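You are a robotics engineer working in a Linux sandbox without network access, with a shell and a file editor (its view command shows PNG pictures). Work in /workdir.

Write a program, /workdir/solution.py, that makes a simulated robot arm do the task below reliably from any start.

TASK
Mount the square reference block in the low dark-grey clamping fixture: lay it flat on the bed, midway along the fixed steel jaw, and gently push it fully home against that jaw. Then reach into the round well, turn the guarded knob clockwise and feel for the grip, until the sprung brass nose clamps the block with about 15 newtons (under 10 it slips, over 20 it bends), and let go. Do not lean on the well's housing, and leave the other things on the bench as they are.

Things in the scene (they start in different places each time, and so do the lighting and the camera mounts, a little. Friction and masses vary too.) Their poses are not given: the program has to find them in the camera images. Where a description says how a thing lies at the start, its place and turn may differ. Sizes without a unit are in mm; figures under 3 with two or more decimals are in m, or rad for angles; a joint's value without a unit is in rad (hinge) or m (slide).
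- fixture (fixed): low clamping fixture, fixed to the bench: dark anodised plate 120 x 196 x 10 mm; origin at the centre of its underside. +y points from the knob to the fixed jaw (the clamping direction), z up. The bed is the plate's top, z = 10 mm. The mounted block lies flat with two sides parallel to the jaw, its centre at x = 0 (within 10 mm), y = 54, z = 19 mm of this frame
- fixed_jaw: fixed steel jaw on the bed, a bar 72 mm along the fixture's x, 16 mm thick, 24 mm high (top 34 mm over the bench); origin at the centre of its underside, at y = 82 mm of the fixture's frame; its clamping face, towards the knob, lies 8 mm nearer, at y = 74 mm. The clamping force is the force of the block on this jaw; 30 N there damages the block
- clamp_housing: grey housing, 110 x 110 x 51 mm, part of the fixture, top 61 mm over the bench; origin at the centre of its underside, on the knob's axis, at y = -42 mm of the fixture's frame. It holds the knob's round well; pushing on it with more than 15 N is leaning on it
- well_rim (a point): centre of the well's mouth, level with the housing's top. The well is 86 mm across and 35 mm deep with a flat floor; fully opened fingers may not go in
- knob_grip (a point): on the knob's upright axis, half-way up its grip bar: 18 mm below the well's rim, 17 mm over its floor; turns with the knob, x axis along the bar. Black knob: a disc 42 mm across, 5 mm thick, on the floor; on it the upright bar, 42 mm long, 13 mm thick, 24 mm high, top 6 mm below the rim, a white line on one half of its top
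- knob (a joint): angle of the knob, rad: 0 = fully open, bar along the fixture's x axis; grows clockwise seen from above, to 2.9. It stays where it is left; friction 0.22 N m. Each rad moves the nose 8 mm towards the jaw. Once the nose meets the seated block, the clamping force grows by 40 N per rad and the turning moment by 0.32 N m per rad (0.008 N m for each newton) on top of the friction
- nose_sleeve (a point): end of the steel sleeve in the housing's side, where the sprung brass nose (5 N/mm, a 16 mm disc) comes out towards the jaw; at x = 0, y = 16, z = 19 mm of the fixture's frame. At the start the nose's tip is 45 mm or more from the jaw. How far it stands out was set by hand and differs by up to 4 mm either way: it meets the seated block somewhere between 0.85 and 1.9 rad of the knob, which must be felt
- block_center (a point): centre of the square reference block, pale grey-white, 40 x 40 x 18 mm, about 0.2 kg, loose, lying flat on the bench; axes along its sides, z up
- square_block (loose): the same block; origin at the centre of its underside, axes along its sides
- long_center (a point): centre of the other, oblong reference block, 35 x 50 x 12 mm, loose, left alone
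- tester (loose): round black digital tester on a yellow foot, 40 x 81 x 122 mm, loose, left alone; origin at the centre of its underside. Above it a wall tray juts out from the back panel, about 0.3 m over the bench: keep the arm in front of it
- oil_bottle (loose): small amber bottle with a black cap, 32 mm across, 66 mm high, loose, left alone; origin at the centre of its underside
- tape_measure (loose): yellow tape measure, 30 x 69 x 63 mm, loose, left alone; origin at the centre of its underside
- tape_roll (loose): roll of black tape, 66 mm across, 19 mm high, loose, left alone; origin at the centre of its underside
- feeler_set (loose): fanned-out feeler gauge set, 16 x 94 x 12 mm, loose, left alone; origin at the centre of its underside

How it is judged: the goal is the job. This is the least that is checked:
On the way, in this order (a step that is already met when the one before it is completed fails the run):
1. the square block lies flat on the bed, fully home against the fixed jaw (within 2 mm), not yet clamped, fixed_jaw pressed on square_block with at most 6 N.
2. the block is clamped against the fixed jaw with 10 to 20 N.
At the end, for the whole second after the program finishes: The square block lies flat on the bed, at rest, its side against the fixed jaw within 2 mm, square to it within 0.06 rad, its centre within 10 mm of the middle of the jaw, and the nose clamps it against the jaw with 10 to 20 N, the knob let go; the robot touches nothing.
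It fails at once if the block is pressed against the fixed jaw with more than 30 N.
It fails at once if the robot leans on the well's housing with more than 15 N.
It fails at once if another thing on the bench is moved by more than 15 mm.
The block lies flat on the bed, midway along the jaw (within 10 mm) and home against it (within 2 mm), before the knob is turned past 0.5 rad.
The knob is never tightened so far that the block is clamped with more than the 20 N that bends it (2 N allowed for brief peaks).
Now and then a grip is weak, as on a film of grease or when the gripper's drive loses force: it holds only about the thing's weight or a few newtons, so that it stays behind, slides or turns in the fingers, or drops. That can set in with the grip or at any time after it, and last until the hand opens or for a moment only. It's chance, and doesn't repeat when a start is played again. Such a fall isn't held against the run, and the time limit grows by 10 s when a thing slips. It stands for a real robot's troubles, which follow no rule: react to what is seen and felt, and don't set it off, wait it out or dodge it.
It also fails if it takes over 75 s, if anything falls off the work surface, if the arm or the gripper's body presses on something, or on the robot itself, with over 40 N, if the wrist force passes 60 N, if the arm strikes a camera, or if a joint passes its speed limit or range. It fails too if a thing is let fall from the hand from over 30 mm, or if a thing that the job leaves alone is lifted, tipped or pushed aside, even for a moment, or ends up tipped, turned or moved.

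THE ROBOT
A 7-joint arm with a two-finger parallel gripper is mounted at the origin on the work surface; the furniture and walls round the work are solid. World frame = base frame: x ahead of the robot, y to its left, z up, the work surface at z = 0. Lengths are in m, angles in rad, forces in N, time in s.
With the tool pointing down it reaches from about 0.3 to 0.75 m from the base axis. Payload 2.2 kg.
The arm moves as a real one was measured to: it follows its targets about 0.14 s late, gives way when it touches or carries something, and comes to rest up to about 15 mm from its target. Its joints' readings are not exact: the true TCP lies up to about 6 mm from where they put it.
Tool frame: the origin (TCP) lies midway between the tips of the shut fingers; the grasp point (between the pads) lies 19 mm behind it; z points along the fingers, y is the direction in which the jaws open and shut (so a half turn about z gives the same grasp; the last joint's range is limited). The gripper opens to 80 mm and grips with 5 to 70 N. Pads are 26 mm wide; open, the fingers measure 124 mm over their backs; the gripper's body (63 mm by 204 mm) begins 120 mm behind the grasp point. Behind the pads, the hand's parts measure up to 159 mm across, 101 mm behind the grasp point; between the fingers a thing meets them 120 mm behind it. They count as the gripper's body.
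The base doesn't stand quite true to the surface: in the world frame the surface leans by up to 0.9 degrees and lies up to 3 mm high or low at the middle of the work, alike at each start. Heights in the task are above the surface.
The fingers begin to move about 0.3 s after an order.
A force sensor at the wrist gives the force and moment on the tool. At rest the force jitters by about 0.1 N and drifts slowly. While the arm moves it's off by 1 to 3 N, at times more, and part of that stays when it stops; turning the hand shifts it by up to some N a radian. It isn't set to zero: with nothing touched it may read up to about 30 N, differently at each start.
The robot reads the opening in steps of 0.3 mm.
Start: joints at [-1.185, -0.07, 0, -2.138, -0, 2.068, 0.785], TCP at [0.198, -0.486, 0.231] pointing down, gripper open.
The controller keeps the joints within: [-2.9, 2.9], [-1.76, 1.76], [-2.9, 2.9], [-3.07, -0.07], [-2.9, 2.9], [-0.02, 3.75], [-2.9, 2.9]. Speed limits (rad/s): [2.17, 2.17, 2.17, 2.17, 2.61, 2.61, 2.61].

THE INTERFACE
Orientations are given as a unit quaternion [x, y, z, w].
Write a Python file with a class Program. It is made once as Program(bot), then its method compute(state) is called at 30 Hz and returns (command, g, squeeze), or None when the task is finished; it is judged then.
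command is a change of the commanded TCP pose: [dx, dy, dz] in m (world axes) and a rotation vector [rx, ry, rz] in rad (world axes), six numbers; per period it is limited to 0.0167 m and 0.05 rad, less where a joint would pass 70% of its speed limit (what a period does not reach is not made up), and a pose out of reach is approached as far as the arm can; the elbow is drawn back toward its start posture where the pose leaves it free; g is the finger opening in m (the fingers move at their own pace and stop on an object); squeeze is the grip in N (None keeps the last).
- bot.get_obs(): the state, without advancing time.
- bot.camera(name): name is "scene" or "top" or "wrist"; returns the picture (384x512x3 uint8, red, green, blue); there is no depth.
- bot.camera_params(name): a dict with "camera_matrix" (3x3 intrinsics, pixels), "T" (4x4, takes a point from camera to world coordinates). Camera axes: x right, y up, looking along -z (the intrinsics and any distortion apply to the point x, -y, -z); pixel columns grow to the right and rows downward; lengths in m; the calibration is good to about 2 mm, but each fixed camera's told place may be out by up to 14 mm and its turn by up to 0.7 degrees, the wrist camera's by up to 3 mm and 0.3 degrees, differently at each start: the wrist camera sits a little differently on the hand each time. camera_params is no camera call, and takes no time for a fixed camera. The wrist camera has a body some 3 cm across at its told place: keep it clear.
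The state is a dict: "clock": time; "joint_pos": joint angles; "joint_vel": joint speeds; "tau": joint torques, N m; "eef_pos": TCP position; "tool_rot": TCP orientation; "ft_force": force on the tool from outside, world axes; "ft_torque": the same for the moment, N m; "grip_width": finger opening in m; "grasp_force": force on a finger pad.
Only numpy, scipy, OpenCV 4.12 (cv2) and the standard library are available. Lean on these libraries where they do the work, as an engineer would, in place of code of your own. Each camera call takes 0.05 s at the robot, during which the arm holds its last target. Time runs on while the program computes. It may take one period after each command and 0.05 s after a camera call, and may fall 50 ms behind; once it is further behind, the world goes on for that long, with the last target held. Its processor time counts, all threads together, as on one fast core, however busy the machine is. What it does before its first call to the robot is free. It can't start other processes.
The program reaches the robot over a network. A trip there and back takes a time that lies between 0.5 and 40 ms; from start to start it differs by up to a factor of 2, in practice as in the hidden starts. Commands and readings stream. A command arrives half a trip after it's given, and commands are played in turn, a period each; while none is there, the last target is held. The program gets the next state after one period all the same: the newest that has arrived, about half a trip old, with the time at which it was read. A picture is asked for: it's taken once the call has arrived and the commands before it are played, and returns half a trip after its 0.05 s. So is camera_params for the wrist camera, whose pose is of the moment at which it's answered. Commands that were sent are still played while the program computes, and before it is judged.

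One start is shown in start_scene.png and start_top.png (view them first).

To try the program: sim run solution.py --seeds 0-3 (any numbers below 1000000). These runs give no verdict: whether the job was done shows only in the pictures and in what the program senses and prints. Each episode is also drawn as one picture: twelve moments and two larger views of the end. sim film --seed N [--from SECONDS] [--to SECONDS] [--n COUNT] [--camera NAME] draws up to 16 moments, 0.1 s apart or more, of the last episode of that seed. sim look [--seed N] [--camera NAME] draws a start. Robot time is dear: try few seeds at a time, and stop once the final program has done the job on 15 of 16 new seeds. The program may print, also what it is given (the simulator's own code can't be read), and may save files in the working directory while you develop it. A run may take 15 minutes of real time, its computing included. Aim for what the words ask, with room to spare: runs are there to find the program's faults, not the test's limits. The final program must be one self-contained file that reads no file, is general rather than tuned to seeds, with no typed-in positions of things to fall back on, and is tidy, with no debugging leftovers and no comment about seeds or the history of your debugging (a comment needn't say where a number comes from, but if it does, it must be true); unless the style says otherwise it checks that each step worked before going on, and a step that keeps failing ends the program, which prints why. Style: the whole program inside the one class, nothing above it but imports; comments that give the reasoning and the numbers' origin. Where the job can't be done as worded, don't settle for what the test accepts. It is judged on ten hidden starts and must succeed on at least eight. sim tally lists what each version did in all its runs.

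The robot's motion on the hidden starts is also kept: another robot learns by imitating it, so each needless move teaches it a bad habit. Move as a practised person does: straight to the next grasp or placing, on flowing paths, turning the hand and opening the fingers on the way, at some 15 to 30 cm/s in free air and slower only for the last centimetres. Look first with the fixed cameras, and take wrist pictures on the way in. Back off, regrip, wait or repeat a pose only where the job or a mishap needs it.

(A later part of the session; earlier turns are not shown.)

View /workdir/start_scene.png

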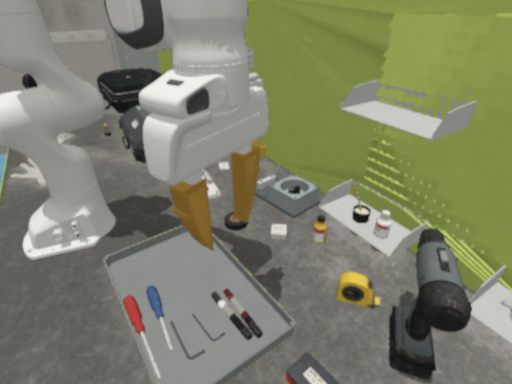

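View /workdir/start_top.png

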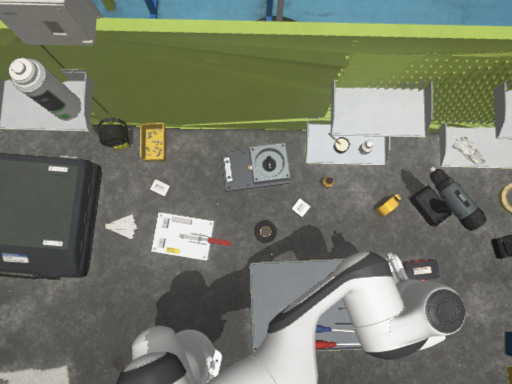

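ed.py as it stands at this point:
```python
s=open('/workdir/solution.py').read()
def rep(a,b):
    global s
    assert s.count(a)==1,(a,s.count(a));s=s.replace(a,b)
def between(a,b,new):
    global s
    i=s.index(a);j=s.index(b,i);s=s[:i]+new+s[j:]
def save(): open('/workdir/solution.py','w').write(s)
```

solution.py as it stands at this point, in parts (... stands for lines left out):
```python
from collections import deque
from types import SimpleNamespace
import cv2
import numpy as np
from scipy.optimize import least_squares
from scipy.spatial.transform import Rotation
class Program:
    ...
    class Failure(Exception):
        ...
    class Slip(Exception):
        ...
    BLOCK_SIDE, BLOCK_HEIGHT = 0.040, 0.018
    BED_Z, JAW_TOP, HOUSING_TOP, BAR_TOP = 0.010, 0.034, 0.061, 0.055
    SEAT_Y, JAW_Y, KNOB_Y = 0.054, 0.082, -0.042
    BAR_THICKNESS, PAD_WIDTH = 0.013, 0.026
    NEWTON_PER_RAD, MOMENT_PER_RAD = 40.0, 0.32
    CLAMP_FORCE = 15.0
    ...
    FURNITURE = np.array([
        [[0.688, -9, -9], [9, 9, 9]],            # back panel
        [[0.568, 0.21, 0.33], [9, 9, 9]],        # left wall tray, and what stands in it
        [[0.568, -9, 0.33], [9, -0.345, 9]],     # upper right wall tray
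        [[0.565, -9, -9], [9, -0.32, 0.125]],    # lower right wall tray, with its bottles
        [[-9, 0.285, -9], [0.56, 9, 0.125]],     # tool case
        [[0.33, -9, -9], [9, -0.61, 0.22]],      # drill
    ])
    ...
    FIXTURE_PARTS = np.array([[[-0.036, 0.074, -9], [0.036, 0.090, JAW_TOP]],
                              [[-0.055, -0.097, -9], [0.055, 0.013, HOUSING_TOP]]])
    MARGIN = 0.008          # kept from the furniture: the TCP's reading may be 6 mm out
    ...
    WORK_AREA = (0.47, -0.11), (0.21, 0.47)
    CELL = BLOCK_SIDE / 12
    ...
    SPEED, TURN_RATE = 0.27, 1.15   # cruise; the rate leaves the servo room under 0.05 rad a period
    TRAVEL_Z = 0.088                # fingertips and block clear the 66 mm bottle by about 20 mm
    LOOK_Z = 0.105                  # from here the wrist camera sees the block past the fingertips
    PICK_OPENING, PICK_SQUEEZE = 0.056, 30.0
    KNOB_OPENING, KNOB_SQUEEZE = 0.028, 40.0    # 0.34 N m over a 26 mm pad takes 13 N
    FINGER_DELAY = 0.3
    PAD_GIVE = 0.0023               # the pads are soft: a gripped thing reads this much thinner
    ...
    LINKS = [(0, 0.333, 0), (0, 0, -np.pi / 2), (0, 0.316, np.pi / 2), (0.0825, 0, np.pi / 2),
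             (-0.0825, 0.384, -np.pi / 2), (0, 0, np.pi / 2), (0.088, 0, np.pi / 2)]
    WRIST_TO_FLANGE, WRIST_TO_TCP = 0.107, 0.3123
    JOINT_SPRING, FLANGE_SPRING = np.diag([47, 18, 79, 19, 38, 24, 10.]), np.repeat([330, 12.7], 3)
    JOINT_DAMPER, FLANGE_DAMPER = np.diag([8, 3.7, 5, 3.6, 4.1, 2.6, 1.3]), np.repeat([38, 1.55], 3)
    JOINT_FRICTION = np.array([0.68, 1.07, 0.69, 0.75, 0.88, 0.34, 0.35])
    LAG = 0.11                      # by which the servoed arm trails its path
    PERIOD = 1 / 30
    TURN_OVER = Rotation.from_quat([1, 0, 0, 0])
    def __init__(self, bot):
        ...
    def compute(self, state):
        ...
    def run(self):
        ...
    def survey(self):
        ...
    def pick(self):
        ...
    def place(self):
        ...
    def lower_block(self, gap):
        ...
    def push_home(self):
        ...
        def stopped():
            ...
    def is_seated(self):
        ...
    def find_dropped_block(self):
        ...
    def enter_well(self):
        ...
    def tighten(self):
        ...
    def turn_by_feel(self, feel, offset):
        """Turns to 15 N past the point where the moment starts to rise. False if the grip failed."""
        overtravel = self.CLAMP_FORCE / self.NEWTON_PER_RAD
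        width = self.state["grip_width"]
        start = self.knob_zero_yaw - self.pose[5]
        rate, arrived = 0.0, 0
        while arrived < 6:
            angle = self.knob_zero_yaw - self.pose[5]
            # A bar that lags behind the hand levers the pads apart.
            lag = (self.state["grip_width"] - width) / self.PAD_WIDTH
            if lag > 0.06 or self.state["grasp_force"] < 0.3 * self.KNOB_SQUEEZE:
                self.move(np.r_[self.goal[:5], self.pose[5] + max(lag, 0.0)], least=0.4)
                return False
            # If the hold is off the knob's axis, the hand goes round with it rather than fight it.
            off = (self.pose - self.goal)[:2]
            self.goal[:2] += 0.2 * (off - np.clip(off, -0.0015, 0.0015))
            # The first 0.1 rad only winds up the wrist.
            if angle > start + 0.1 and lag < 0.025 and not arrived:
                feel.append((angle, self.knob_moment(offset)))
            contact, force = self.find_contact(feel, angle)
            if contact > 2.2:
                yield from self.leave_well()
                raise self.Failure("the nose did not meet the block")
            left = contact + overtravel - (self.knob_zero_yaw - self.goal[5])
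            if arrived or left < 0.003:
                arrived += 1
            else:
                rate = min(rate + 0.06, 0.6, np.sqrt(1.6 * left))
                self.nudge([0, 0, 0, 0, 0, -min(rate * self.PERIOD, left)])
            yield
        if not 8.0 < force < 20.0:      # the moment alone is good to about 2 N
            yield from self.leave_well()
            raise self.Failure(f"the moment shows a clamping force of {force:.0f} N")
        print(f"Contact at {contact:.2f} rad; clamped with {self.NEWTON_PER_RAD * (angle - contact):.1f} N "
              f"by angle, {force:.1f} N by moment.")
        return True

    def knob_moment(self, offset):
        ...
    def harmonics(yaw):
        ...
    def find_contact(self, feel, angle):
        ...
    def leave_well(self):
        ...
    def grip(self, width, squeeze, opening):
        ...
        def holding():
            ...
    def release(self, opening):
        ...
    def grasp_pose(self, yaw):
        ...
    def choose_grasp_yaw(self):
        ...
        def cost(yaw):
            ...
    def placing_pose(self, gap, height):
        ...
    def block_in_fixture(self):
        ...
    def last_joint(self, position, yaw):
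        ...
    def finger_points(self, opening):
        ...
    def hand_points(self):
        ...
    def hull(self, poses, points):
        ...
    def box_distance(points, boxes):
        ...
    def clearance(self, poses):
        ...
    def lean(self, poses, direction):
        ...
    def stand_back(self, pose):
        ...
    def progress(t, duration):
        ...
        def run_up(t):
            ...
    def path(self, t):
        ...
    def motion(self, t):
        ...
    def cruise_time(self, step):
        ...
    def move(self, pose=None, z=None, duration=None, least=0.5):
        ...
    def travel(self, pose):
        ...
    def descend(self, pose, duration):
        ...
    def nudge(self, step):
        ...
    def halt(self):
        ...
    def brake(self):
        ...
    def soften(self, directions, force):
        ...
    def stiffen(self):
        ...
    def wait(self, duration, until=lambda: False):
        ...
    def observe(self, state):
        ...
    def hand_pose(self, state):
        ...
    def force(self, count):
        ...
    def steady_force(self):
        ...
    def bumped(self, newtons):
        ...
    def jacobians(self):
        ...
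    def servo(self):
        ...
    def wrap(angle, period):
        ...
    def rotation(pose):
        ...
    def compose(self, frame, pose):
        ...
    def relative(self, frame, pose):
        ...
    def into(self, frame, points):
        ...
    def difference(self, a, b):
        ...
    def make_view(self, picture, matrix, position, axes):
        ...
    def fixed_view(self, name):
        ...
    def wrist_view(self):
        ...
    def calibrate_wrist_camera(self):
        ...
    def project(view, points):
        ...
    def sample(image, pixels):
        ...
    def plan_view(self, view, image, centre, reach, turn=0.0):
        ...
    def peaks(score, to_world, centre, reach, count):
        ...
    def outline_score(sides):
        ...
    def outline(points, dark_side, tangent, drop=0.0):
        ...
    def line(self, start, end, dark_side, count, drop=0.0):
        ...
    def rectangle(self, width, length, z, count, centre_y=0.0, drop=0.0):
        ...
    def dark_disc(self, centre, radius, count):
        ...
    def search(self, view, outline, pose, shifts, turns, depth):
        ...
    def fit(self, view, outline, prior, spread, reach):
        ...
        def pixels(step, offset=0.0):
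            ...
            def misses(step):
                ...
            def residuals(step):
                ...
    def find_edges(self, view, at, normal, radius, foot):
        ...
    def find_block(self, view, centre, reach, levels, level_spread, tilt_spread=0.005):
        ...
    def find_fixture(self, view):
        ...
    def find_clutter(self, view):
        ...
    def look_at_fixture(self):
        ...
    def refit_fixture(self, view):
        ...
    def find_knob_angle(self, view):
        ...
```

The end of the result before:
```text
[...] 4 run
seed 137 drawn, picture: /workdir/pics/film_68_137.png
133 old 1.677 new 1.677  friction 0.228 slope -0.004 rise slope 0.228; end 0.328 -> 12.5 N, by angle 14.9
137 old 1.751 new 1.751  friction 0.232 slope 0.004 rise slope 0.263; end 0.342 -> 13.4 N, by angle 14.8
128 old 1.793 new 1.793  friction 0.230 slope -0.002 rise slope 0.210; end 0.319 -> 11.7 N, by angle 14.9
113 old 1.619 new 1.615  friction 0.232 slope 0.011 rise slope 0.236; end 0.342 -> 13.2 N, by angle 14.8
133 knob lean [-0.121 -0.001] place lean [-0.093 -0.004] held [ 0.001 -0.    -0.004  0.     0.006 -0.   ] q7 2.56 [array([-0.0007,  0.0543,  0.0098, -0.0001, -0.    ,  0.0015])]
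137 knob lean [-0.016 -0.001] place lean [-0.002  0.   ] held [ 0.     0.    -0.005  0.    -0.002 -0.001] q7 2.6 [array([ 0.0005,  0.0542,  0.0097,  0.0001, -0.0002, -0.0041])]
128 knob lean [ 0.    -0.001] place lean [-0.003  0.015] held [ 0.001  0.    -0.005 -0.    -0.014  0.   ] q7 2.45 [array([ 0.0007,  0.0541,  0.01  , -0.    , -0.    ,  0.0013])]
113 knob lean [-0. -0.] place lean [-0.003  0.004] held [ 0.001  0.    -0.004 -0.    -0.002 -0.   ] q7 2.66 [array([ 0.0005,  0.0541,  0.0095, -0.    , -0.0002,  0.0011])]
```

```bash
cd /workdir; python3 - <<'E'
from ed import *
rep('''        overtravel = self.CLAMP_FORCE / self.NEWTON_PER_RAD
''','''        # The moment shows about 1 N less than the hand's angle promises; 0.02 rad more makes it up.
        overtravel = self.CLAMP_FORCE / self.NEWTON_PER_RAD + 0.02
''')
save()
E
sed -n '450,$p' solution.py; awk 'length>120{print FILENAME":"FNR": "length}' solution.py
```

```bash
cd /workdir; sim run solution.py --seeds 500-507 | grep -v printed
```

```text
        pose[2] += abs(pose[3]) * self.BLOCK_SIDE / 2 + abs(pose[4]) * self.PAD_WIDTH / 2
        return pose

    def choose_grasp_yaw(self):
        """Of the block's four sides, the grasp with room for the hand and the least turning."""
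        seat = self.compose(self.fixture, [0, self.SEAT_Y, self.BED_Z, 0, 0, np.pi / 2])

        def cost(yaw):
            pose = self.grasp_pose(yaw)
            fingers = self.hull(pose[None], self.finger_points(self.PICK_OPENING))[0]
            room = self.box_distance(self.into(self.fixture, fingers), self.FIXTURE_PARTS).min()
            if len(self.clutter):
                room = min(room, np.linalg.norm(self.clutter[:, None] - fingers[:, :2], axis=2).min())
            room = min(room, self.clearance(pose[None]) + 0.008)
            # In seconds: both legs' times, with charges for turning, leaning and lack of room.
            legs = np.array([pose - self.goal, seat - pose])
            time = sum(self.cruise_time(leg) + 0.3 * abs(leg[5]) for leg in legs)
            return time + 15 * np.hypot(pose[3], pose[4]) + 400 * max(0.0, 0.016 - room)

        yaws = self.wrap(self.block[5], np.pi / 2) + np.pi / 2 * np.arange(-1, 3)
        return min((y for y in yaws if abs(self.last_joint(self.block, y)) < 2.7), key=cost)

    def placing_pose(self, gap, height):
        """The hand's pose for the block's underside at `height`, `gap` short of the jaw.

        The fingers are at the block's free sides and the camera is over the jaw. If the back
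        panel forces a lean, the block's low edge is at `height` and it settles when let go.
        """
        seat = self.compose(self.fixture, [0, self.SEAT_Y - gap, height, 0, 0, np.pi / 2])
        to_hand = self.relative(self.held, np.zeros(6))
        upright = self.compose(seat, to_hand)
        seat += self.lean(upright[None], [-1.0, 0.0])
        seat[2] += abs(self.relative(self.fixture, seat)[3]) * self.BLOCK_SIDE / 2
        return self.compose(seat, to_hand)

    def block_in_fixture(self):
        return self.relative(self.fixture, self.compose(self.pose, self.held))

    def last_joint(self, position, yaw):
        """The last joint's angle with the tool down at that place and the elbow upright."""
        return np.arctan2(position[1], position[0]) + np.pi / 4 - yaw

    def finger_points(self, opening):
        """Corners of the opened fingers, which thicken by 0.55 mm a mm from their tips."""
        return np.array([[x, side * (opening / 2 + 0.55 * z), z]
                         for x in (-0.013, 0.013) for side in (-1, 1) for z in (0.0, 0.02, 0.04, 0.055)])

    def hand_points(self):
        """Points on the hand's outside: fingers, body, camera and the wrist above them."""
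        body = [[x, side * y, z] for x, y in ((-0.03, 0.09), (-0.012, 0.102), (0.012, 0.102), (0.03, 0.09))
                for side in (-1, 1) for z in (0.139, 0.205)]
        camera = [[0.081, -0.009 + y, z] for y in (-0.012, 0.012) for z in (0.17, 0.2)]
        wrist = [[0.05 * np.cos(a), 0.05 * np.sin(a), z] for a in np.arange(8) * np.pi / 4 for z in (0.25, 0.39)]
        bulge = [[x, -0.088, 0.25] for x in (-0.025, 0.025)]
        return np.vstack([self.finger_points(self.BLOCK_SIDE + 0.004), body, camera, wrist, bulge])

    def hull(self, poses, points):
        return poses[:, None, :3] + points @ Rotation.from_euler("xyz", poses[:, 3:]).as_matrix().transpose(0, 2, 1)

    @staticmethod
    def box_distance(points, boxes):
        points = points.reshape(-1, 1, 3)
        return np.maximum(boxes[:, 0] - points, points - boxes[:, 1]).max(axis=2)

    def clearance(self, poses):
        return self.box_distance(self.hull(poses, self.hand_points()), self.FURNITURE).min()

    def lean(self, poses, direction):
        """The least lean along `direction` (roll, pitch) that clears the furniture at all poses."""
        unit = np.r_[0, 0, 0, direction, 0] / np.linalg.norm(direction)
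        leans = [angle * unit for angle in np.arange(0.0, 0.19, 0.015)]
        gains = []
        for lean in leans:
            gains.append(self.clearance(poses + lean))
            if gains[-1] >= self.MARGIN:
                return lean
            if len(gains) > 1 and gains[-1] < gains[-2] + 0.0005:
                return leans[len(gains) - 2]
        return leans[-1]

    def stand_back(self, pose):
        """The pose, drawn towards the robot if it is too near the furniture."""
        for back in np.arange(0.0, 0.06, 0.005):
            moved = pose - [back, 0, 0, 0, 0, 0]
            if self.clearance(moved[None]) >= self.MARGIN - 0.002:
                return moved
        return pose

    # ------------------------------------------------------------------ paths

    @staticmethod
    def progress(t, duration):
        """The share of a stroke done at time t: steady speed between two smooth ramps."""
        ramp = min(0.6, duration / 2)

        def run_up(t):
            u = min(max(t / ramp, 0.0), 1.0)
            return ramp * (u ** 3 - u ** 4 / 2) + max(t - ramp, 0.0)

        return (run_up(t) - run_up(t - duration + ramp)) / (duration - ramp)

    def path(self, t):
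        """The planned pose at time t. Strokes add up, so overlapping ones round the corners."""
        pose = self.goal.copy()
        for step, start, duration in self.strokes:
            pose -= step * (1.0 - self.progress(t - start, duration))
        return pose

    def motion(self, t):
        """The path's pose, velocity and linear acceleration at time t."""
        h = self.PERIOD
        before, now, after = (self.path(t + dt) for dt in (-h, 0.0, h))
        return now, self.difference(after, before) / (2 * h), (after - 2 * now + before)[:3] / h ** 2

    def cruise_time(self, step):
        return max(np.linalg.norm(step[:3]) / self.SPEED, abs(step[5]) / self.TURN_RATE)

    def move(self, pose=None, z=None, duration=None, least=0.5):
        """Adds a stroke to a pose, or to a height; returns how long it takes."""
        if pose is None:
            pose = np.r_[self.goal[:2], z, self.goal[3:]]
        step = pose - self.goal
        if duration is None:
            cruise = self.cruise_time(step)
            duration = max(least, cruise + 0.6 if cruise > 0.6 else 2 * np.sqrt(0.6 * cruise))
        self.strokes.append((step, self.time, duration))
        self.goal = np.array(pose, float)
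        return duration

    def travel(self, pose):
        """Like `move`, but draws and leans the hand back from the furniture as far as need be."""
        start_yaw = self.goal[5]
        duration = self.move(pose)
        times = self.time + np.linspace(0.0, duration, 25)
        poses = np.array([self.path(t) for t in times])
        enough = min(self.MARGIN, self.clearance(poses[[0, -1]])) - 0.002
        best, best_room = [], self.clearance(poses)
        ramp = min(0.7, duration / 2)
        yaw = (2 * start_yaw + pose[5]) / 3
        for depth in np.arange(0.008, 0.06, 0.008):
            bow = depth * np.array([-1, 0, 0, -3 * np.sin(yaw), -3 * np.cos(yaw), 0])
            for back in (duration - ramp, ramp):
                if best_room >= enough:
                    break
                strokes = [(bow, self.time, ramp), (-bow, self.time + duration - back, back)]
                shape = [self.progress(t - strokes[0][1], ramp) - self.progress(t - strokes[1][1], back) for t in times]
                room = self.clearance(poses + np.outer(shape, bow))
                if room > best_room + 0.001:
                    best, best_room = strokes, room
        self.strokes += best
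        return duration

    def descend(self, pose, duration):
        """Goes down to a pose, with the sideways part done early; returns how long it takes."""
        sideways = self.move(np.r_[pose[:2], self.goal[2], pose[3:]], least=0.5)
        return self.move(pose, duration=max(duration, sideways + 0.5))

    def nudge(self, step):
        """Adds one period's worth of motion to the path."""
        self.move(self.goal + step, duration=4 * self.PERIOD)

    def halt(self):
        """Ends the path where the hand is, as on touching something."""
        self.goal, self.strokes = self.pose.copy(), []

    def brake(self):
        """Ends the path as soon as a smooth stop allows."""
        duration = 0.7
        here = self.path(self.time)
        speed = (self.path(self.time + 0.01) - here) / 0.01
        # The second half of a stroke, which is at its top speed now.
        self.goal = here + speed * duration / 4
        self.strokes = [(speed * duration / 2, self.time - duration / 2, duration)]

    def soften(self, directions, force):
        """Lets the hand move along the directions until the sensor reads that force."""
        self.soft = sum(np.outer(d, d) for d in directions)
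        self.wanted_force = force

    def stiffen(self):
        self.soft = np.zeros((3, 3))

    def wait(self, duration, until=lambda: False):
        """Lets time pass, watching over a carried block; says whether `until` came true."""
        end = self.time + duration
        while self.time < end:
            if self.carrying and self.state["grip_width"] < self.BLOCK_SIDE - 0.006:
                raise self.Slip("the block left the fingers")
            if until():
                return True
            yield
        return False

    # ------------------------------------------------------------------ servo

    def observe(self, state):
        self.state = state
        self.recent.append(state)
        # Paths run on through a camera call, but not through a longer pause.
        if self.clock is not None:
            self.time += min(state["clock"] - self.clock, 0.13)
        self.clock = state["clock"]
        self.pose = self.hand_pose(state)
        if self.pose[2] > self.HOUSING_TOP + 0.008:
            self.free_moments.append(np.r_[self.pose[5], state["ft_torque"]])
        if self.goal is None:
            self.goal = self.pose.copy()
            self.command = self.pose[:3].copy(), self.rotation(self.pose)
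        self.strokes = [s for s in self.strokes if self.time < s[1] + s[2] + 2 * self.LAG]

    def hand_pose(self, state):
        pose = np.r_[state["eef_pos"], (Rotation.from_quat(state["tool_rot"]) * self.TURN_OVER).as_euler("xyz")]
        if self.goal is not None:
            near = self.path(self.time)[5]
            pose[5] = near + self.wrap(pose[5] - near, 2 * np.pi)
        return pose

    def force(self, count):
        return np.mean([s["ft_force"] for s in list(self.recent)[-count:]], axis=0)

    def steady_force(self):
        """The reading of the half second before now. The sensor's offset wanders, so forces are
        always taken against a fresh one."""
        return np.median([s["ft_force"] for s in list(self.recent)[:-2]], axis=0)

    def bumped(self, newtons):
        """Whether something has just begun to push the hand upwards."""
        return self.force(2)[2] - self.steady_force()[2] > newtons

    def jacobians(self):
        """Of the TCP and of the flange."""
        frame, axes, origins = np.eye(4), [], []
        for (a, d, alpha), q in zip(self.LINKS, self.state["joint_pos"]):
            ca, sa, c, s = np.cos(alpha), np.sin(alpha), np.cos(q), np.sin(q)
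            frame = frame @ [[c, -s, 0, a], [s * ca, c * ca, -sa, -d * sa], [s * sa, c * sa, ca, d * ca], [0, 0, 0, 1]]
            axes.append(frame[:3, 2])
            origins.append(frame[:3, 3])
        return [np.c_[np.cross(axes, origins[-1] + length * axes[-1] - np.array(origins)), axes].T
                for length in (self.WRIST_TO_TCP, self.WRIST_TO_FLANGE)]

    def servo(self):
        """The command that makes the arm follow the path.

        The arm hangs on soft springs, so friction alone leaves it several mm off. The command
        leads the path by the stretch that friction, damping and inertia will take, and feedback
        removes the rest. The gains were tuned on the fitted model of the arm.
        """
        tcp, flange = self.jacobians()
        inverse = np.linalg.pinv(tcp)
        joint_speed = self.state["joint_vel"]
        now, velocity, acceleration = self.motion(self.time)
        due, due_velocity, _ = self.motion(self.time - self.LAG)
        error = self.difference(due, self.pose)
        speed_error = due_velocity - tcp @ joint_speed

        # In the soft directions the path goes along with the hand, and the force moves the
        # command: 4 mm/s a newton on an arm of about 0.5 N/mm settles in half a second.
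        given = np.r_[self.soft @ error[:3], 0, 0, 0]
        creep = np.r_[0.004 * self.soft @ (self.force(2) - self.wanted_force), 0, 0, 0]
        self.goal -= given
        now, error = now - given, error - given
        self.bias += given + self.PERIOD * (creep + 3.2 * self.integrate * error)

        elbow_drift = joint_speed - inverse @ tcp @ joint_speed
        sliding = np.tanh((inverse @ (velocity + creep + 4.5 * error) + elbow_drift) / 0.02)
        self.slide += 0.5 * (sliding - self.slide)
        spring = self.JOINT_SPRING + flange.T * self.FLANGE_SPRING @ flange
        damper = self.JOINT_DAMPER + flange.T * self.FLANGE_DAMPER @ flange
        load = 0.78 * self.JOINT_FRICTION * self.slide + 0.9 * damper @ inverse @ velocity
        lead = tcp @ np.linalg.solve(spring, load) + self.bias + error + 0.075 * speed_error
        lead[:3] += 0.01 * acceleration

        # Stay inside the limits per period; what is cut off is sent in the next one.
        position, rotation = self.command
        shift = now[:3] + lead[:3] - position
        turn = (Rotation.from_rotvec(lead[3:]) * self.rotation(now) * rotation.inv()).as_rotvec()
        shift *= 0.016 / max(np.linalg.norm(shift), 0.016)
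        turn *= 0.049 / max(np.linalg.norm(turn), 0.049)
        self.command = position + shift, Rotation.from_rotvec(turn) * rotation
        return np.r_[shift, turn]

    # ------------------------------------------------------------------ poses

    @staticmethod
    def wrap(angle, period):
        return (angle + period / 2) % period - period / 2

    @staticmethod
    def rotation(pose):
        return Rotation.from_euler("xyz", pose[3:])

    def compose(self, frame, pose):
        """A pose given in `frame`, in the world."""
        turn = self.rotation(frame)
        return np.r_[frame[:3] + turn.apply(pose[:3]), (turn * self.rotation(pose)).as_euler("xyz")]

    def relative(self, frame, pose):
        """A pose given in the world, in `frame`."""
        return np.r_[self.into(frame, pose[:3]), (self.rotation(frame).inv() * self.rotation(pose)).as_euler("xyz")]

    def into(self, frame, points):
        return self.rotation(frame).inv().apply(points - frame[:3])

    def difference(self, a, b):
        """The shift and the rotation vector that take pose b to pose a."""
        return np.r_[a[:3] - b[:3], (self.rotation(a) * self.rotation(b).inv()).as_rotvec()]

    # ------------------------------------------------------------------ pictures

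    def make_view(self, picture, matrix, position, axes):
< truncated lines 311-347 >
...        outline += [self.line([x, y, 0], [-x, y, 0], [0, side, 0], 12),
                        self.line([-x, y, 0], [-x, y, 0.025], [1, 0, 0], 8),
                        self.line([x, y, 0], [x, y + side * 0.55 * 0.025, 0.025], [0, -side, 0.55], 12)]
        hand, share = self.fit(view, np.concatenate(outline), self.pose, [0.003] * 3 + [0.002] * 3, 0.005)
        if share < 0.5:
            raise self.Failure("the wrist camera does not show the fingertips")
        self.wrist_matrix = camera["camera_matrix"]
        self.camera_mount = self.relative(hand, told)

    @staticmethod
    def project(view, points):
        image = (points - view.position) @ view.projection.T
        return image[..., :2] / image[..., 2:]

    @staticmethod
    def sample(image, pixels):
        """The image at the pixels, an array of (column, row) with two or more leading axes."""
        flat = pixels.reshape(len(pixels), -1, 2).astype(np.float32)
        values = cv2.remap(image, flat, None, cv2.INTER_LINEAR, borderMode=cv2.BORDER_REPLICATE)
        return values.reshape(pixels.shape[:-1] + image.shape[2:])

    def plan_view(self, view, image, centre, reach, turn=0.0):
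        """The image as seen from straight above, in a level square about `centre`, and the matrix
        that takes (column, row, 1) to the world."""
        half = int(reach / self.CELL)
        axes = self.CELL * Rotation.from_euler("z", turn).as_matrix()[:, :2]
        to_world = np.c_[axes, centre - axes @ [half, half]]
        to_picture = view.projection @ (to_world - np.outer(view.position, [0, 0, 1]))
        return cv2.warpPerspective(image, to_picture, (2 * half + 1,) * 2, borderMode=cv2.BORDER_REPLICATE,
                                   flags=cv2.INTER_LINEAR | cv2.WARP_INVERSE_MAP), to_world

    @staticmethod
    def peaks(score, to_world, centre, reach, count):
        """The highest local maxima of a plan view within `reach` of `centre`: (point, score)."""
        rows, columns = np.nonzero((score == cv2.dilate(score, np.ones((7, 7)))) & (score > 0.12))
        points = np.c_[columns, rows, np.ones(len(rows))] @ to_world.T
        inside = (np.abs(points[:, :2] - centre) <= reach).all(axis=1)
        return sorted(zip(points[inside], score[rows, columns][inside]), key=lambda peak: -peak[1])[:count]

    @staticmethod
    def outline_score(sides):
        """From the contrast along four parts (first axis); the weakest counts twice as much as the mean.

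        Contrast is the log of a ratio of brightness, so that it is the same in shadow.
        """
        sides = np.minimum(sides, 0.7)
        return (2 * sides.min(axis=0) + sides.mean(axis=0)) / 3

    # ------------------------------------------------------------------ outlines

    @staticmethod
    def outline(points, dark_side, tangent, drop=0.0):
        """Points on a thing's edges, each with the way to the edge's dark side, the way along the
        edge, and the way to the foot of the side face below it."""
        return np.stack(np.broadcast_arrays(points, dark_side, tangent, [0.0, 0.0, -drop]), axis=1)

    def line(self, start, end, dark_side, count, drop=0.0):
        tangent = np.subtract(end, start)
        points = np.linspace(start, end, count + 2)[1:-1]
        return self.outline(points, dark_side, tangent / np.linalg.norm(tangent), drop)

    def rectangle(self, width, length, z, count, centre_y=0.0, drop=0.0):
        """A bright top face, with `count` points on each of its sides: +x, +y, -x, -y."""
        corners = np.array([[1, -1], [1, 1], [-1, 1], [-1, -1], [1, -1]]) * [width / 2, length / 2] + [0, centre_y]
        outwards = [[1, 0, 0], [0, 1, 0], [-1, 0, 0], [0, -1, 0]]
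        return np.concatenate([self.line([*corners[i], z], [*corners[i + 1], z], outwards[i], count, drop)
                               for i in range(4)])

    def dark_disc(self, centre, radius, count):
        angles = (np.arange(count) + 0.5) * 2 * np.pi / count
        outwards = np.c_[np.cos(angles), np.sin(angles), 0 * angles]
        return self.outline(centre + radius * outwards, -outwards, np.cross([0, 0, 1], outwards))

    def search(self, view, outline, pose, shifts, turns, depth):
        """The best of an outline's shifted and turned poses, and its score, by the contrast
        `depth` to either side of its edges."""
        turned = pose + np.outer(turns, [0, 0, 0, 0, 0, 1])
        moves = np.array([[dx, dy, 0, 0, 0, 0] for dx in shifts for dy in shifts])
        poses = (moves[:, None] + turned).reshape(-1, 6)
        beside = (self.hull(turned, outline[:, 0] + d * outline[:, 1]) for d in (-depth, depth))
        bright, dark = (self.sample(view.log, self.project(view, p + moves[:, None, None, :3])) for p in beside)
        score = self.outline_score(np.clip(bright - dark, -0.2, 0.7).reshape(len(poses), 4, -1).mean(axis=2).T)
        return poses[score.argmax()], score.max()

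    def fit(self, view, outline, prior, spread, reach):
        """Fits an outline to the picture's edges within `reach` of it.

        `spread` is how far the prior may be out, along and about its own axes. Returns the pose,
        and the share of the outline not hidden by the fingers that lies within 1.2 mm of an edge.
        In shadow a side face is as bright as the top, so its foot may stand in for the top's edge.
        """
        points, dark_side, tangent, drop = outline.transpose(1, 0, 2)
        spread, axes = np.array(spread), self.rotation(prior).as_matrix()

        def pixels(step, offset=0.0):
            shift, turn = (step * spread).reshape(2, 3)
            return self.project(view, prior[:3] + ((points + offset) @ cv2.Rodrigues(turn)[0].T + shift) @ axes.T)

        scale = view.matrix[0, 0] / np.linalg.norm(prior[:3] + axes @ points.mean(axis=0) - view.position)
        step = np.zeros(6)
        for stage, radius in enumerate(np.maximum(np.array([1.0, 0.5, 0.0]) * reach * scale, 2.0)):
            at = pixels(step)
            normal = (pixels(step, 0.001 * tangent) - at) @ [[0, 1], [-1, 0]]
            normal /= np.linalg.norm(normal, axis=1, keepdims=True)
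            normal *= np.sign(((pixels(step, 0.001 * dark_side) - at) * normal).sum(axis=1, keepdims=True))
            foot = np.maximum(((pixels(step, drop) - at) * normal).sum(axis=1), 0.0)
            edge, visible, found = self.find_edges(view, at, normal, radius, foot)
            if stage == 0 and (found & (foot < 1.5)).sum() >= 6:
                found &= foot < 1.5     # start from the edges that cannot be mistaken
            if found.sum() < 6:
                return prior, 0.0

            def misses(step):
                top = ((pixels(step) - edge) * normal).sum(axis=1)
                nearer = np.where(np.abs(top + foot) < np.abs(top), top + foot, top)
                # A side face under 2.5 pixels high blurs into one edge, anywhere across it.
                return np.where(foot < 2.5, top + np.clip(-top, 0.0, foot), nearer)[found]

            def residuals(step):
                # Cauchy's loss: far misses are edges of shadows or of other things.
                miss, trust = misses(step), max(0.4, radius / 4)
                return np.r_[np.sign(miss) * trust * np.sqrt(np.log1p((miss / trust) ** 2)) / 0.5, step]

            step = least_squares(residuals, step, method="lm", x_scale=1.0, max_nfev=60, xtol=1e-3, ftol=1e-3).x
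        share = (np.abs(misses(step)) < 0.0012 * scale).sum() / max(visible.sum(), 0.6 * len(points))
        return self.compose(prior, step * spread), share

    def find_edges(self, view, at, normal, radius, foot):
        """Where the brightness falls most along each normal, from -radius to foot + radius pixels.

        Returns those pixels, which points are in plain view, and which of them have an edge.
        """
        offsets = np.arange(-radius - 1.0, radius + foot.max() + 1.01, 0.25)
        profile = self.sample(view.pale, at[:, None] + offsets[:, None] * normal[:, None])
        offsets = offsets[4:-4]
        fall = (profile[:, :-8] - profile[:, 8:]) * (offsets <= radius + foot[:, None])
        # Of two edges, the one nearer to where it is expected is the likelier.
        astray = (offsets - np.clip(offsets, 0.0, foot[:, None])) / radius
        rows, best = np.arange(len(at)), (fall * np.exp(-astray ** 2)).argmax(axis=1)
        weight = np.maximum(fall - 0.6 * fall[rows, best, None], 0) * (np.abs(offsets - offsets[best, None]) <= 1.0)
        edge = at + normal * (weight @ offsets / (weight.sum(axis=1) + 1e-9))[:, None]
        visible = ((at > 2) & (at < np.array(view.pale.shape[::-1]) - 3)).all(axis=1)
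        visible &= self.sample(view.orange, (at - normal)[None])[0] == 0
        return edge, visible, visible & (fall[rows, best] > 0.1 * profile[rows, best] + 3)

    # ------------------------------------------------------------------ finding things

    def find_block(self, view, centre, reach, levels, level_spread, tilt_spread=0.005):
        """The square block's pose, near `centre` and lying at one of the levels, or None.

        Places where all four sides of a square are brighter inside than outside are tried with the
        block's outline. The oblong block's sides are 2.5 and 5 mm off that outline, so that at
        most half of it can be fitted to them.
        """
        found = []
        for z in levels:
            for turn in np.arange(10) * np.pi / 20:
                middle = [*centre, z + self.BLOCK_HEIGHT]
                plan, to_world = self.plan_view(view, view.log, middle, max(reach) + 0.04, turn)
                # The block's sides lie 6 cells from its centre.
                sides = []
                for axis, band in enumerate((cv2.blur(plan, (9, 1)), cv2.blur(plan, (1, 9)))):
                    sides += [np.roll(band, 5 * way, axis) - np.roll(band, 7 * way, axis) for way in (-1, 1)]
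                for point, score in self.peaks(self.outline_score(np.array(sides)), to_world, centre, reach, 3):
                    found.append((np.r_[point[:2], z, 0, 0, turn], score))
        tried, best, best_merit = [], None, 0.95
        for pose, score in sorted(found, key=lambda f: -f[1]):
            if len(tried) == 5 or best_merit > score + 0.95:
                break
            if all(np.linalg.norm((pose - other)[:3]) > 0.009 for other in tried):
                tried.append(pose)
                spread = [0.01, 0.01, level_spread, tilt_spread, tilt_spread, 0.2]
                pose, share = self.fit(view, self.block_outline, pose, spread, 0.005)
                # Nothing but the fixture could hold the block high over the bench.
                on_fixture = (np.abs(self.into(self.fixture, pose[:3])[:2]) < [0.07, 0.11]).all()
                if share > 0.6 and share + score > best_merit and (pose[2] < 0.025 or on_fixture):
                    best, best_merit = pose, share + score
        return best

    def find_fixture(self, view):
        """The fixture's pose: a black knob in a lighter well, with the bright jaw 124 mm from it."""
        centre, reach = self.WORK_AREA
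        plan, to_world = self.plan_view(view, view.log, [*centre, 0.045], max(reach))
        radius = self.CELL * np.hypot(*np.mgrid[-16:17, -16:17])
        knob, well = radius <= 0.018, (radius >= 0.027) & (radius <= 0.052)
        darkness = cv2.filter2D(plan, -1, well / well.sum() - knob / knob.sum())
        about_knob = self.rectangle(0.072, 0.016, self.JAW_TOP, 5, self.JAW_Y - self.KNOB_Y)
        found = [self.search(view, about_knob, np.r_[point[:2], 0, 0, 0, 0], [-0.003, 0.0, 0.003],
                             np.arange(-np.pi, np.pi, 0.04), 0.005)
                 for point, _ in self.peaks(darkness, to_world, centre, reach, 14)]
        for pose, _ in sorted(found, key=lambda f: -f[1])[:5]:
            pose = self.compose(pose, [0, -self.KNOB_Y, 0, 0, 0, 0])
            pose, share = self.fit(view, self.fixture_outline, pose, [0.01, 0.01, 0.001, 0.002, 0.002, 0.1], 0.006)
            if share > 0.55:
                return pose
        raise self.Failure("the top camera does not show the fixture")

    def find_clutter(self, view):
        """Points around the block that are too colourful, bright or black to be bare bench."""
        plan, to_world = self.plan_view(view, view.picture, self.block[:3] + [0, 0, 0.02], 0.1)
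        high, low = plan.max(axis=2).astype(float), plan.min(axis=2).astype(float)
        bench = np.percentile(low, 60)
        rows, columns = np.nonzero((high > 1.5 * low + 20) | (low > 1.7 * bench) | (high < 0.3 * bench))
        points = np.c_[columns, rows, np.ones(len(rows))] @ to_world.T
        return points[np.abs(self.into(self.block, points)[:, :2]).max(axis=1) > 0.028, :2]

    def look_at_fixture(self):
        """Measures the fixture, the knob's angle and the block's place in the hand.

        Block and jaw are in the same picture, so the camera's errors cancel between them.
        """
        view = self.wrist_view()
        if not self.fixture_seen_close:
            self.fixture, _ = self.search(view, self.fixture_marks, self.fixture, np.arange(-9, 10) * 0.0015,
                                          [-0.02, 0.0, 0.02], 0.002)
        if not self.refit_fixture(view):
            raise self.Failure("the wrist camera does not show the fixture")
        if not self.fixture_seen_close:
            self.knob_start = self.find_knob_angle(view)
        self.fixture_seen_close = True
        # A weak grip may have let the block slide down the pads.
        best_share, expected = 0.6, self.compose(view.hand, self.held)
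        for slid in (0.0, 0.006):
            block, share = self.fit(view, self.held_outline, expected - [0, 0, slid, 0, 0, 0],
                                    [0.005, 0.001, 0.004, 1e-4, 0.02, 0.005], 0.005)
            if share > best_share:
                best_share, self.held = share, self.relative(view.hand, block)
            if share > 0.9:
                break

    def refit_fixture(self, view):
        outline = np.concatenate([self.fixture_outline, self.fixture_marks])
        pose, share = self.fit(view, outline, self.fixture, [0.003, 0.003, 0.003, 0.004, 0.004, 0.02], 0.003)
        if share > 0.5:
            self.fixture = pose
        return share > 0.5

    def find_knob_angle(self, view):
        """The knob's angle, by the direction of the white line on its bar."""
        angle, aside, radius = np.meshgrid(np.arange(-0.1, 0.5, 0.01), np.arange(-12, 13) * 0.00025,
                                           np.linspace(0.005, 0.019, 12), indexing="ij")
        line = np.stack([-radius * np.cos(angle), self.KNOB_Y + aside + radius * np.sin(angle),
                         np.full_like(angle, self.BAR_TOP)], axis=-1)
        points = self.hull(self.fixture[None], line.reshape(-1, 3)).reshape(line.shape)
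        brightness = self.sample(view.pale, self.project(view, points)).mean(axis=2)
        return angle[brightness.max(axis=1).argmax(), 0, 0]
```

```text
seed 500: ran (21.51 s, 0.05 s of it while the program computed)
  peaks (forces smoothed over 0.04 s; joint_speed as a share of its limit): {'wrist_N': 4.43, 'joint_speed': 0.56}
    Contact at 1.63 rad; clamped with 15.4 N by angle, 14.8 N by moment.
seed 501: ran (20.04 s, 0.12 s of it while the program computed)
  peaks (forces smoothed over 0.04 s; joint_speed as a share of its limit): {'wrist_N': 7.07, 'joint_speed': 0.51}
    Contact at 1.71 rad; clamped with 15.5 N by angle, 14.0 N by moment.
seed 502: ran (21.71 s, 0.1 s of it while the program computed)
  peaks (forces smoothed over 0.04 s; joint_speed as a share of its limit): {'wrist_N': 4.24, 'joint_speed': 0.52}
    Contact at 1.88 rad; clamped with 15.5 N by angle, 13.7 N by moment.
seed 503: ran (20.51 s, 0.08 s of it while the program computed)
  peaks (forces smoothed over 0.04 s; joint_speed as a share of its limit): {'wrist_N': 5.52, 'joint_speed': 0.53}
    Contact at 1.63 rad; clamped with 15.5 N by angle, 12.6 N by moment.
seed 504: ran (21.41 s, 0.05 s of it while the program computed)
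  peaks (forces smoothed over 0.04 s; joint_speed as a share of its limit): {'wrist_N': 11.1, 'joint_speed': 0.4}
    Contact at 1.75 rad; clamped with 15.7 N by angle, 13.7 N by moment.
seed 505: ran (20.71 s, 0.13 s of it while the program computed)
  peaks (forces smoothed over 0.04 s; joint_speed as a share of its limit): {'wrist_N': 4.65, 'joint_speed': 0.38}
    Contact at 1.63 rad; clamped with 15.5 N by angle, 12.7 N by moment.
seed 506: ran (23.47 s, 0.67 s of it while the program computed)
  peaks (forces smoothed over 0.04 s; joint_speed as a share of its limit): {'wrist_N': 4.57, 'joint_speed': 0.36}
    Slip: the block does not lie flat in its seat.
    Slip: the fingers have no hold on the block.
    Slip: the block is not where it was expected.
    Stopped: the block cannot be found lying flat after it slipped.
seed 507: ran (21.92 s, 0.06 s of it while the program computed)
  peaks (forces smoothed over 0.04 s; joint_speed as a share of its limit): {'wrist_N': 5.02, 'joint_speed': 0.49}
    Contact at 1.84 rad; clamped with 15.6 N by angle, 13.2 N by moment.
seed 500 drawn, picture: /workdir/pics/film_76_500.png
seed 501 drawn, picture: /workdir/pics/film_76_501.png
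seed 502 drawn, picture: /workdir/pics/film_76_502.png
seed 503 drawn, picture: /workdir/pics/film_76_503.png
seed 504 drawn, picture: /workdir/pics/film_76_504.png
seed 505 drawn, picture: /workdir/pics/film_76_505.png
seed 506 drawn, picture: /workdir/pics/film_76_506.png
seed 507 drawn, picture: /workdir/pics/film_76_507.png
8 run
```

View /workdir/pics/film_76_506.png

```bash
cd /workdir; sim film --seed 506 --from 6 --to 15 --n 16 --camera wrist
```

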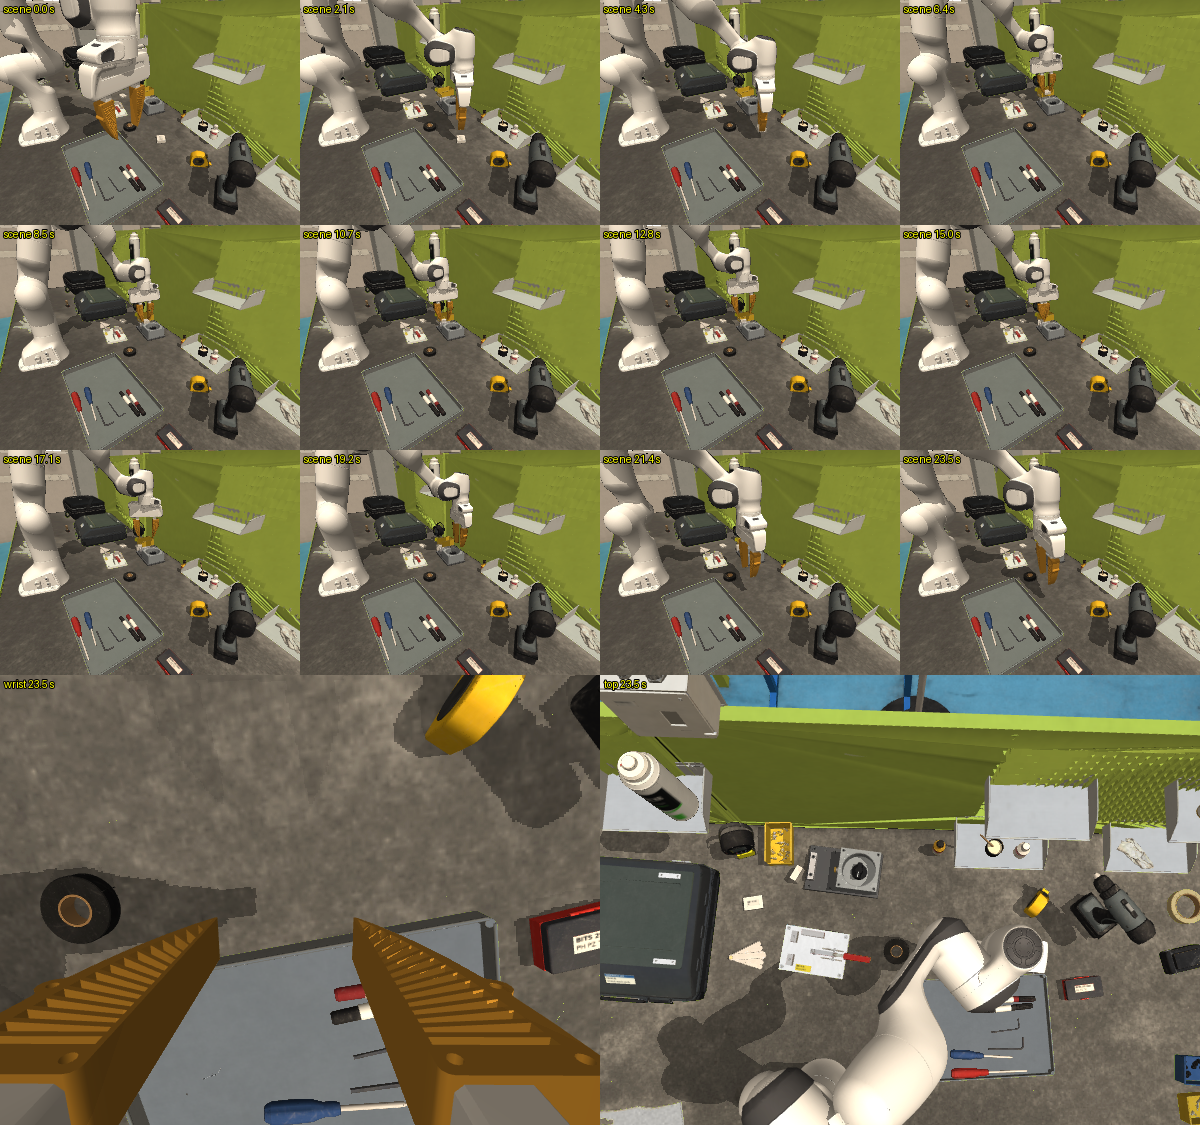

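```text
picture: /workdir/pics/part_0_506.png
```

View /workdir/pics/part_0_506.png

```bash
cd /workdir && cat -n solution.py | sed -n 1,520p
```

```bash
cd /workdir && cat -n solution.py | sed -n 520,1010p
```

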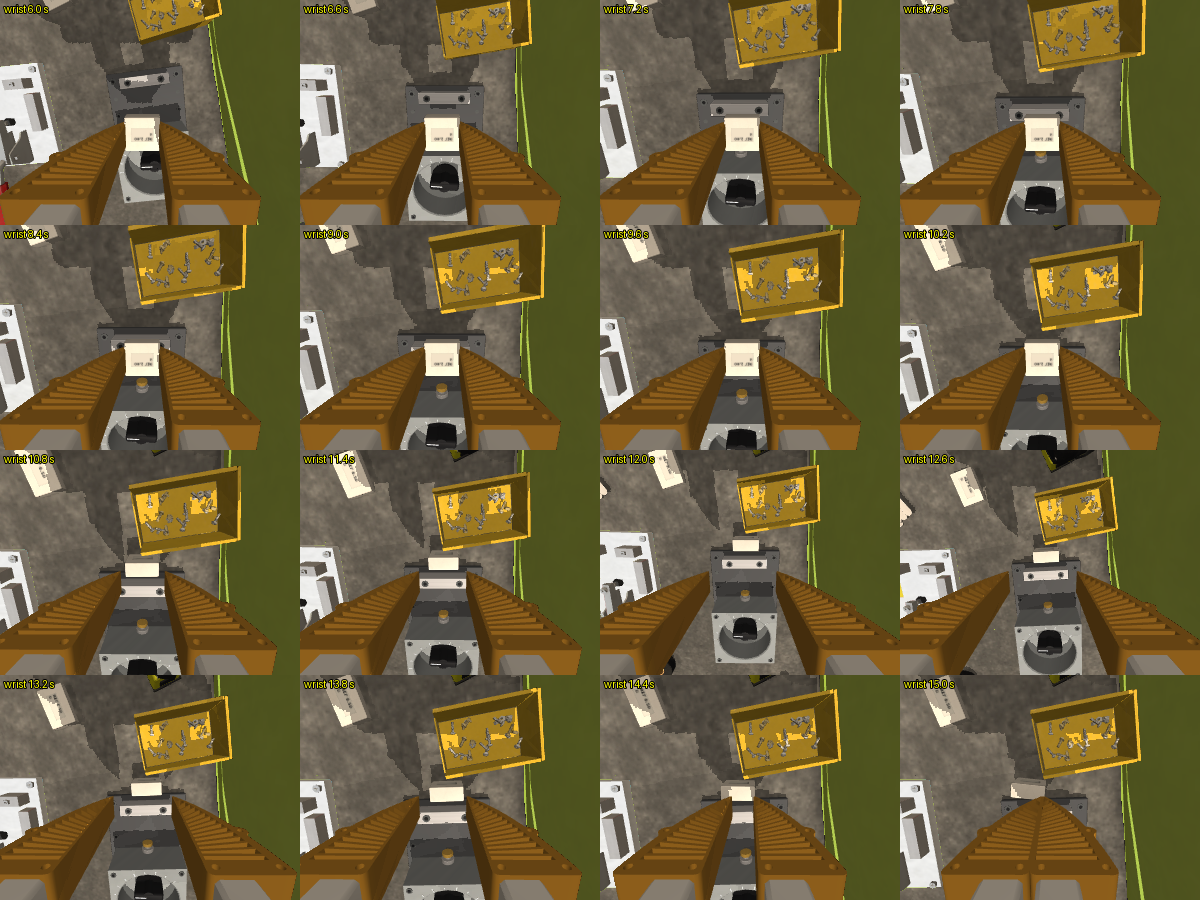

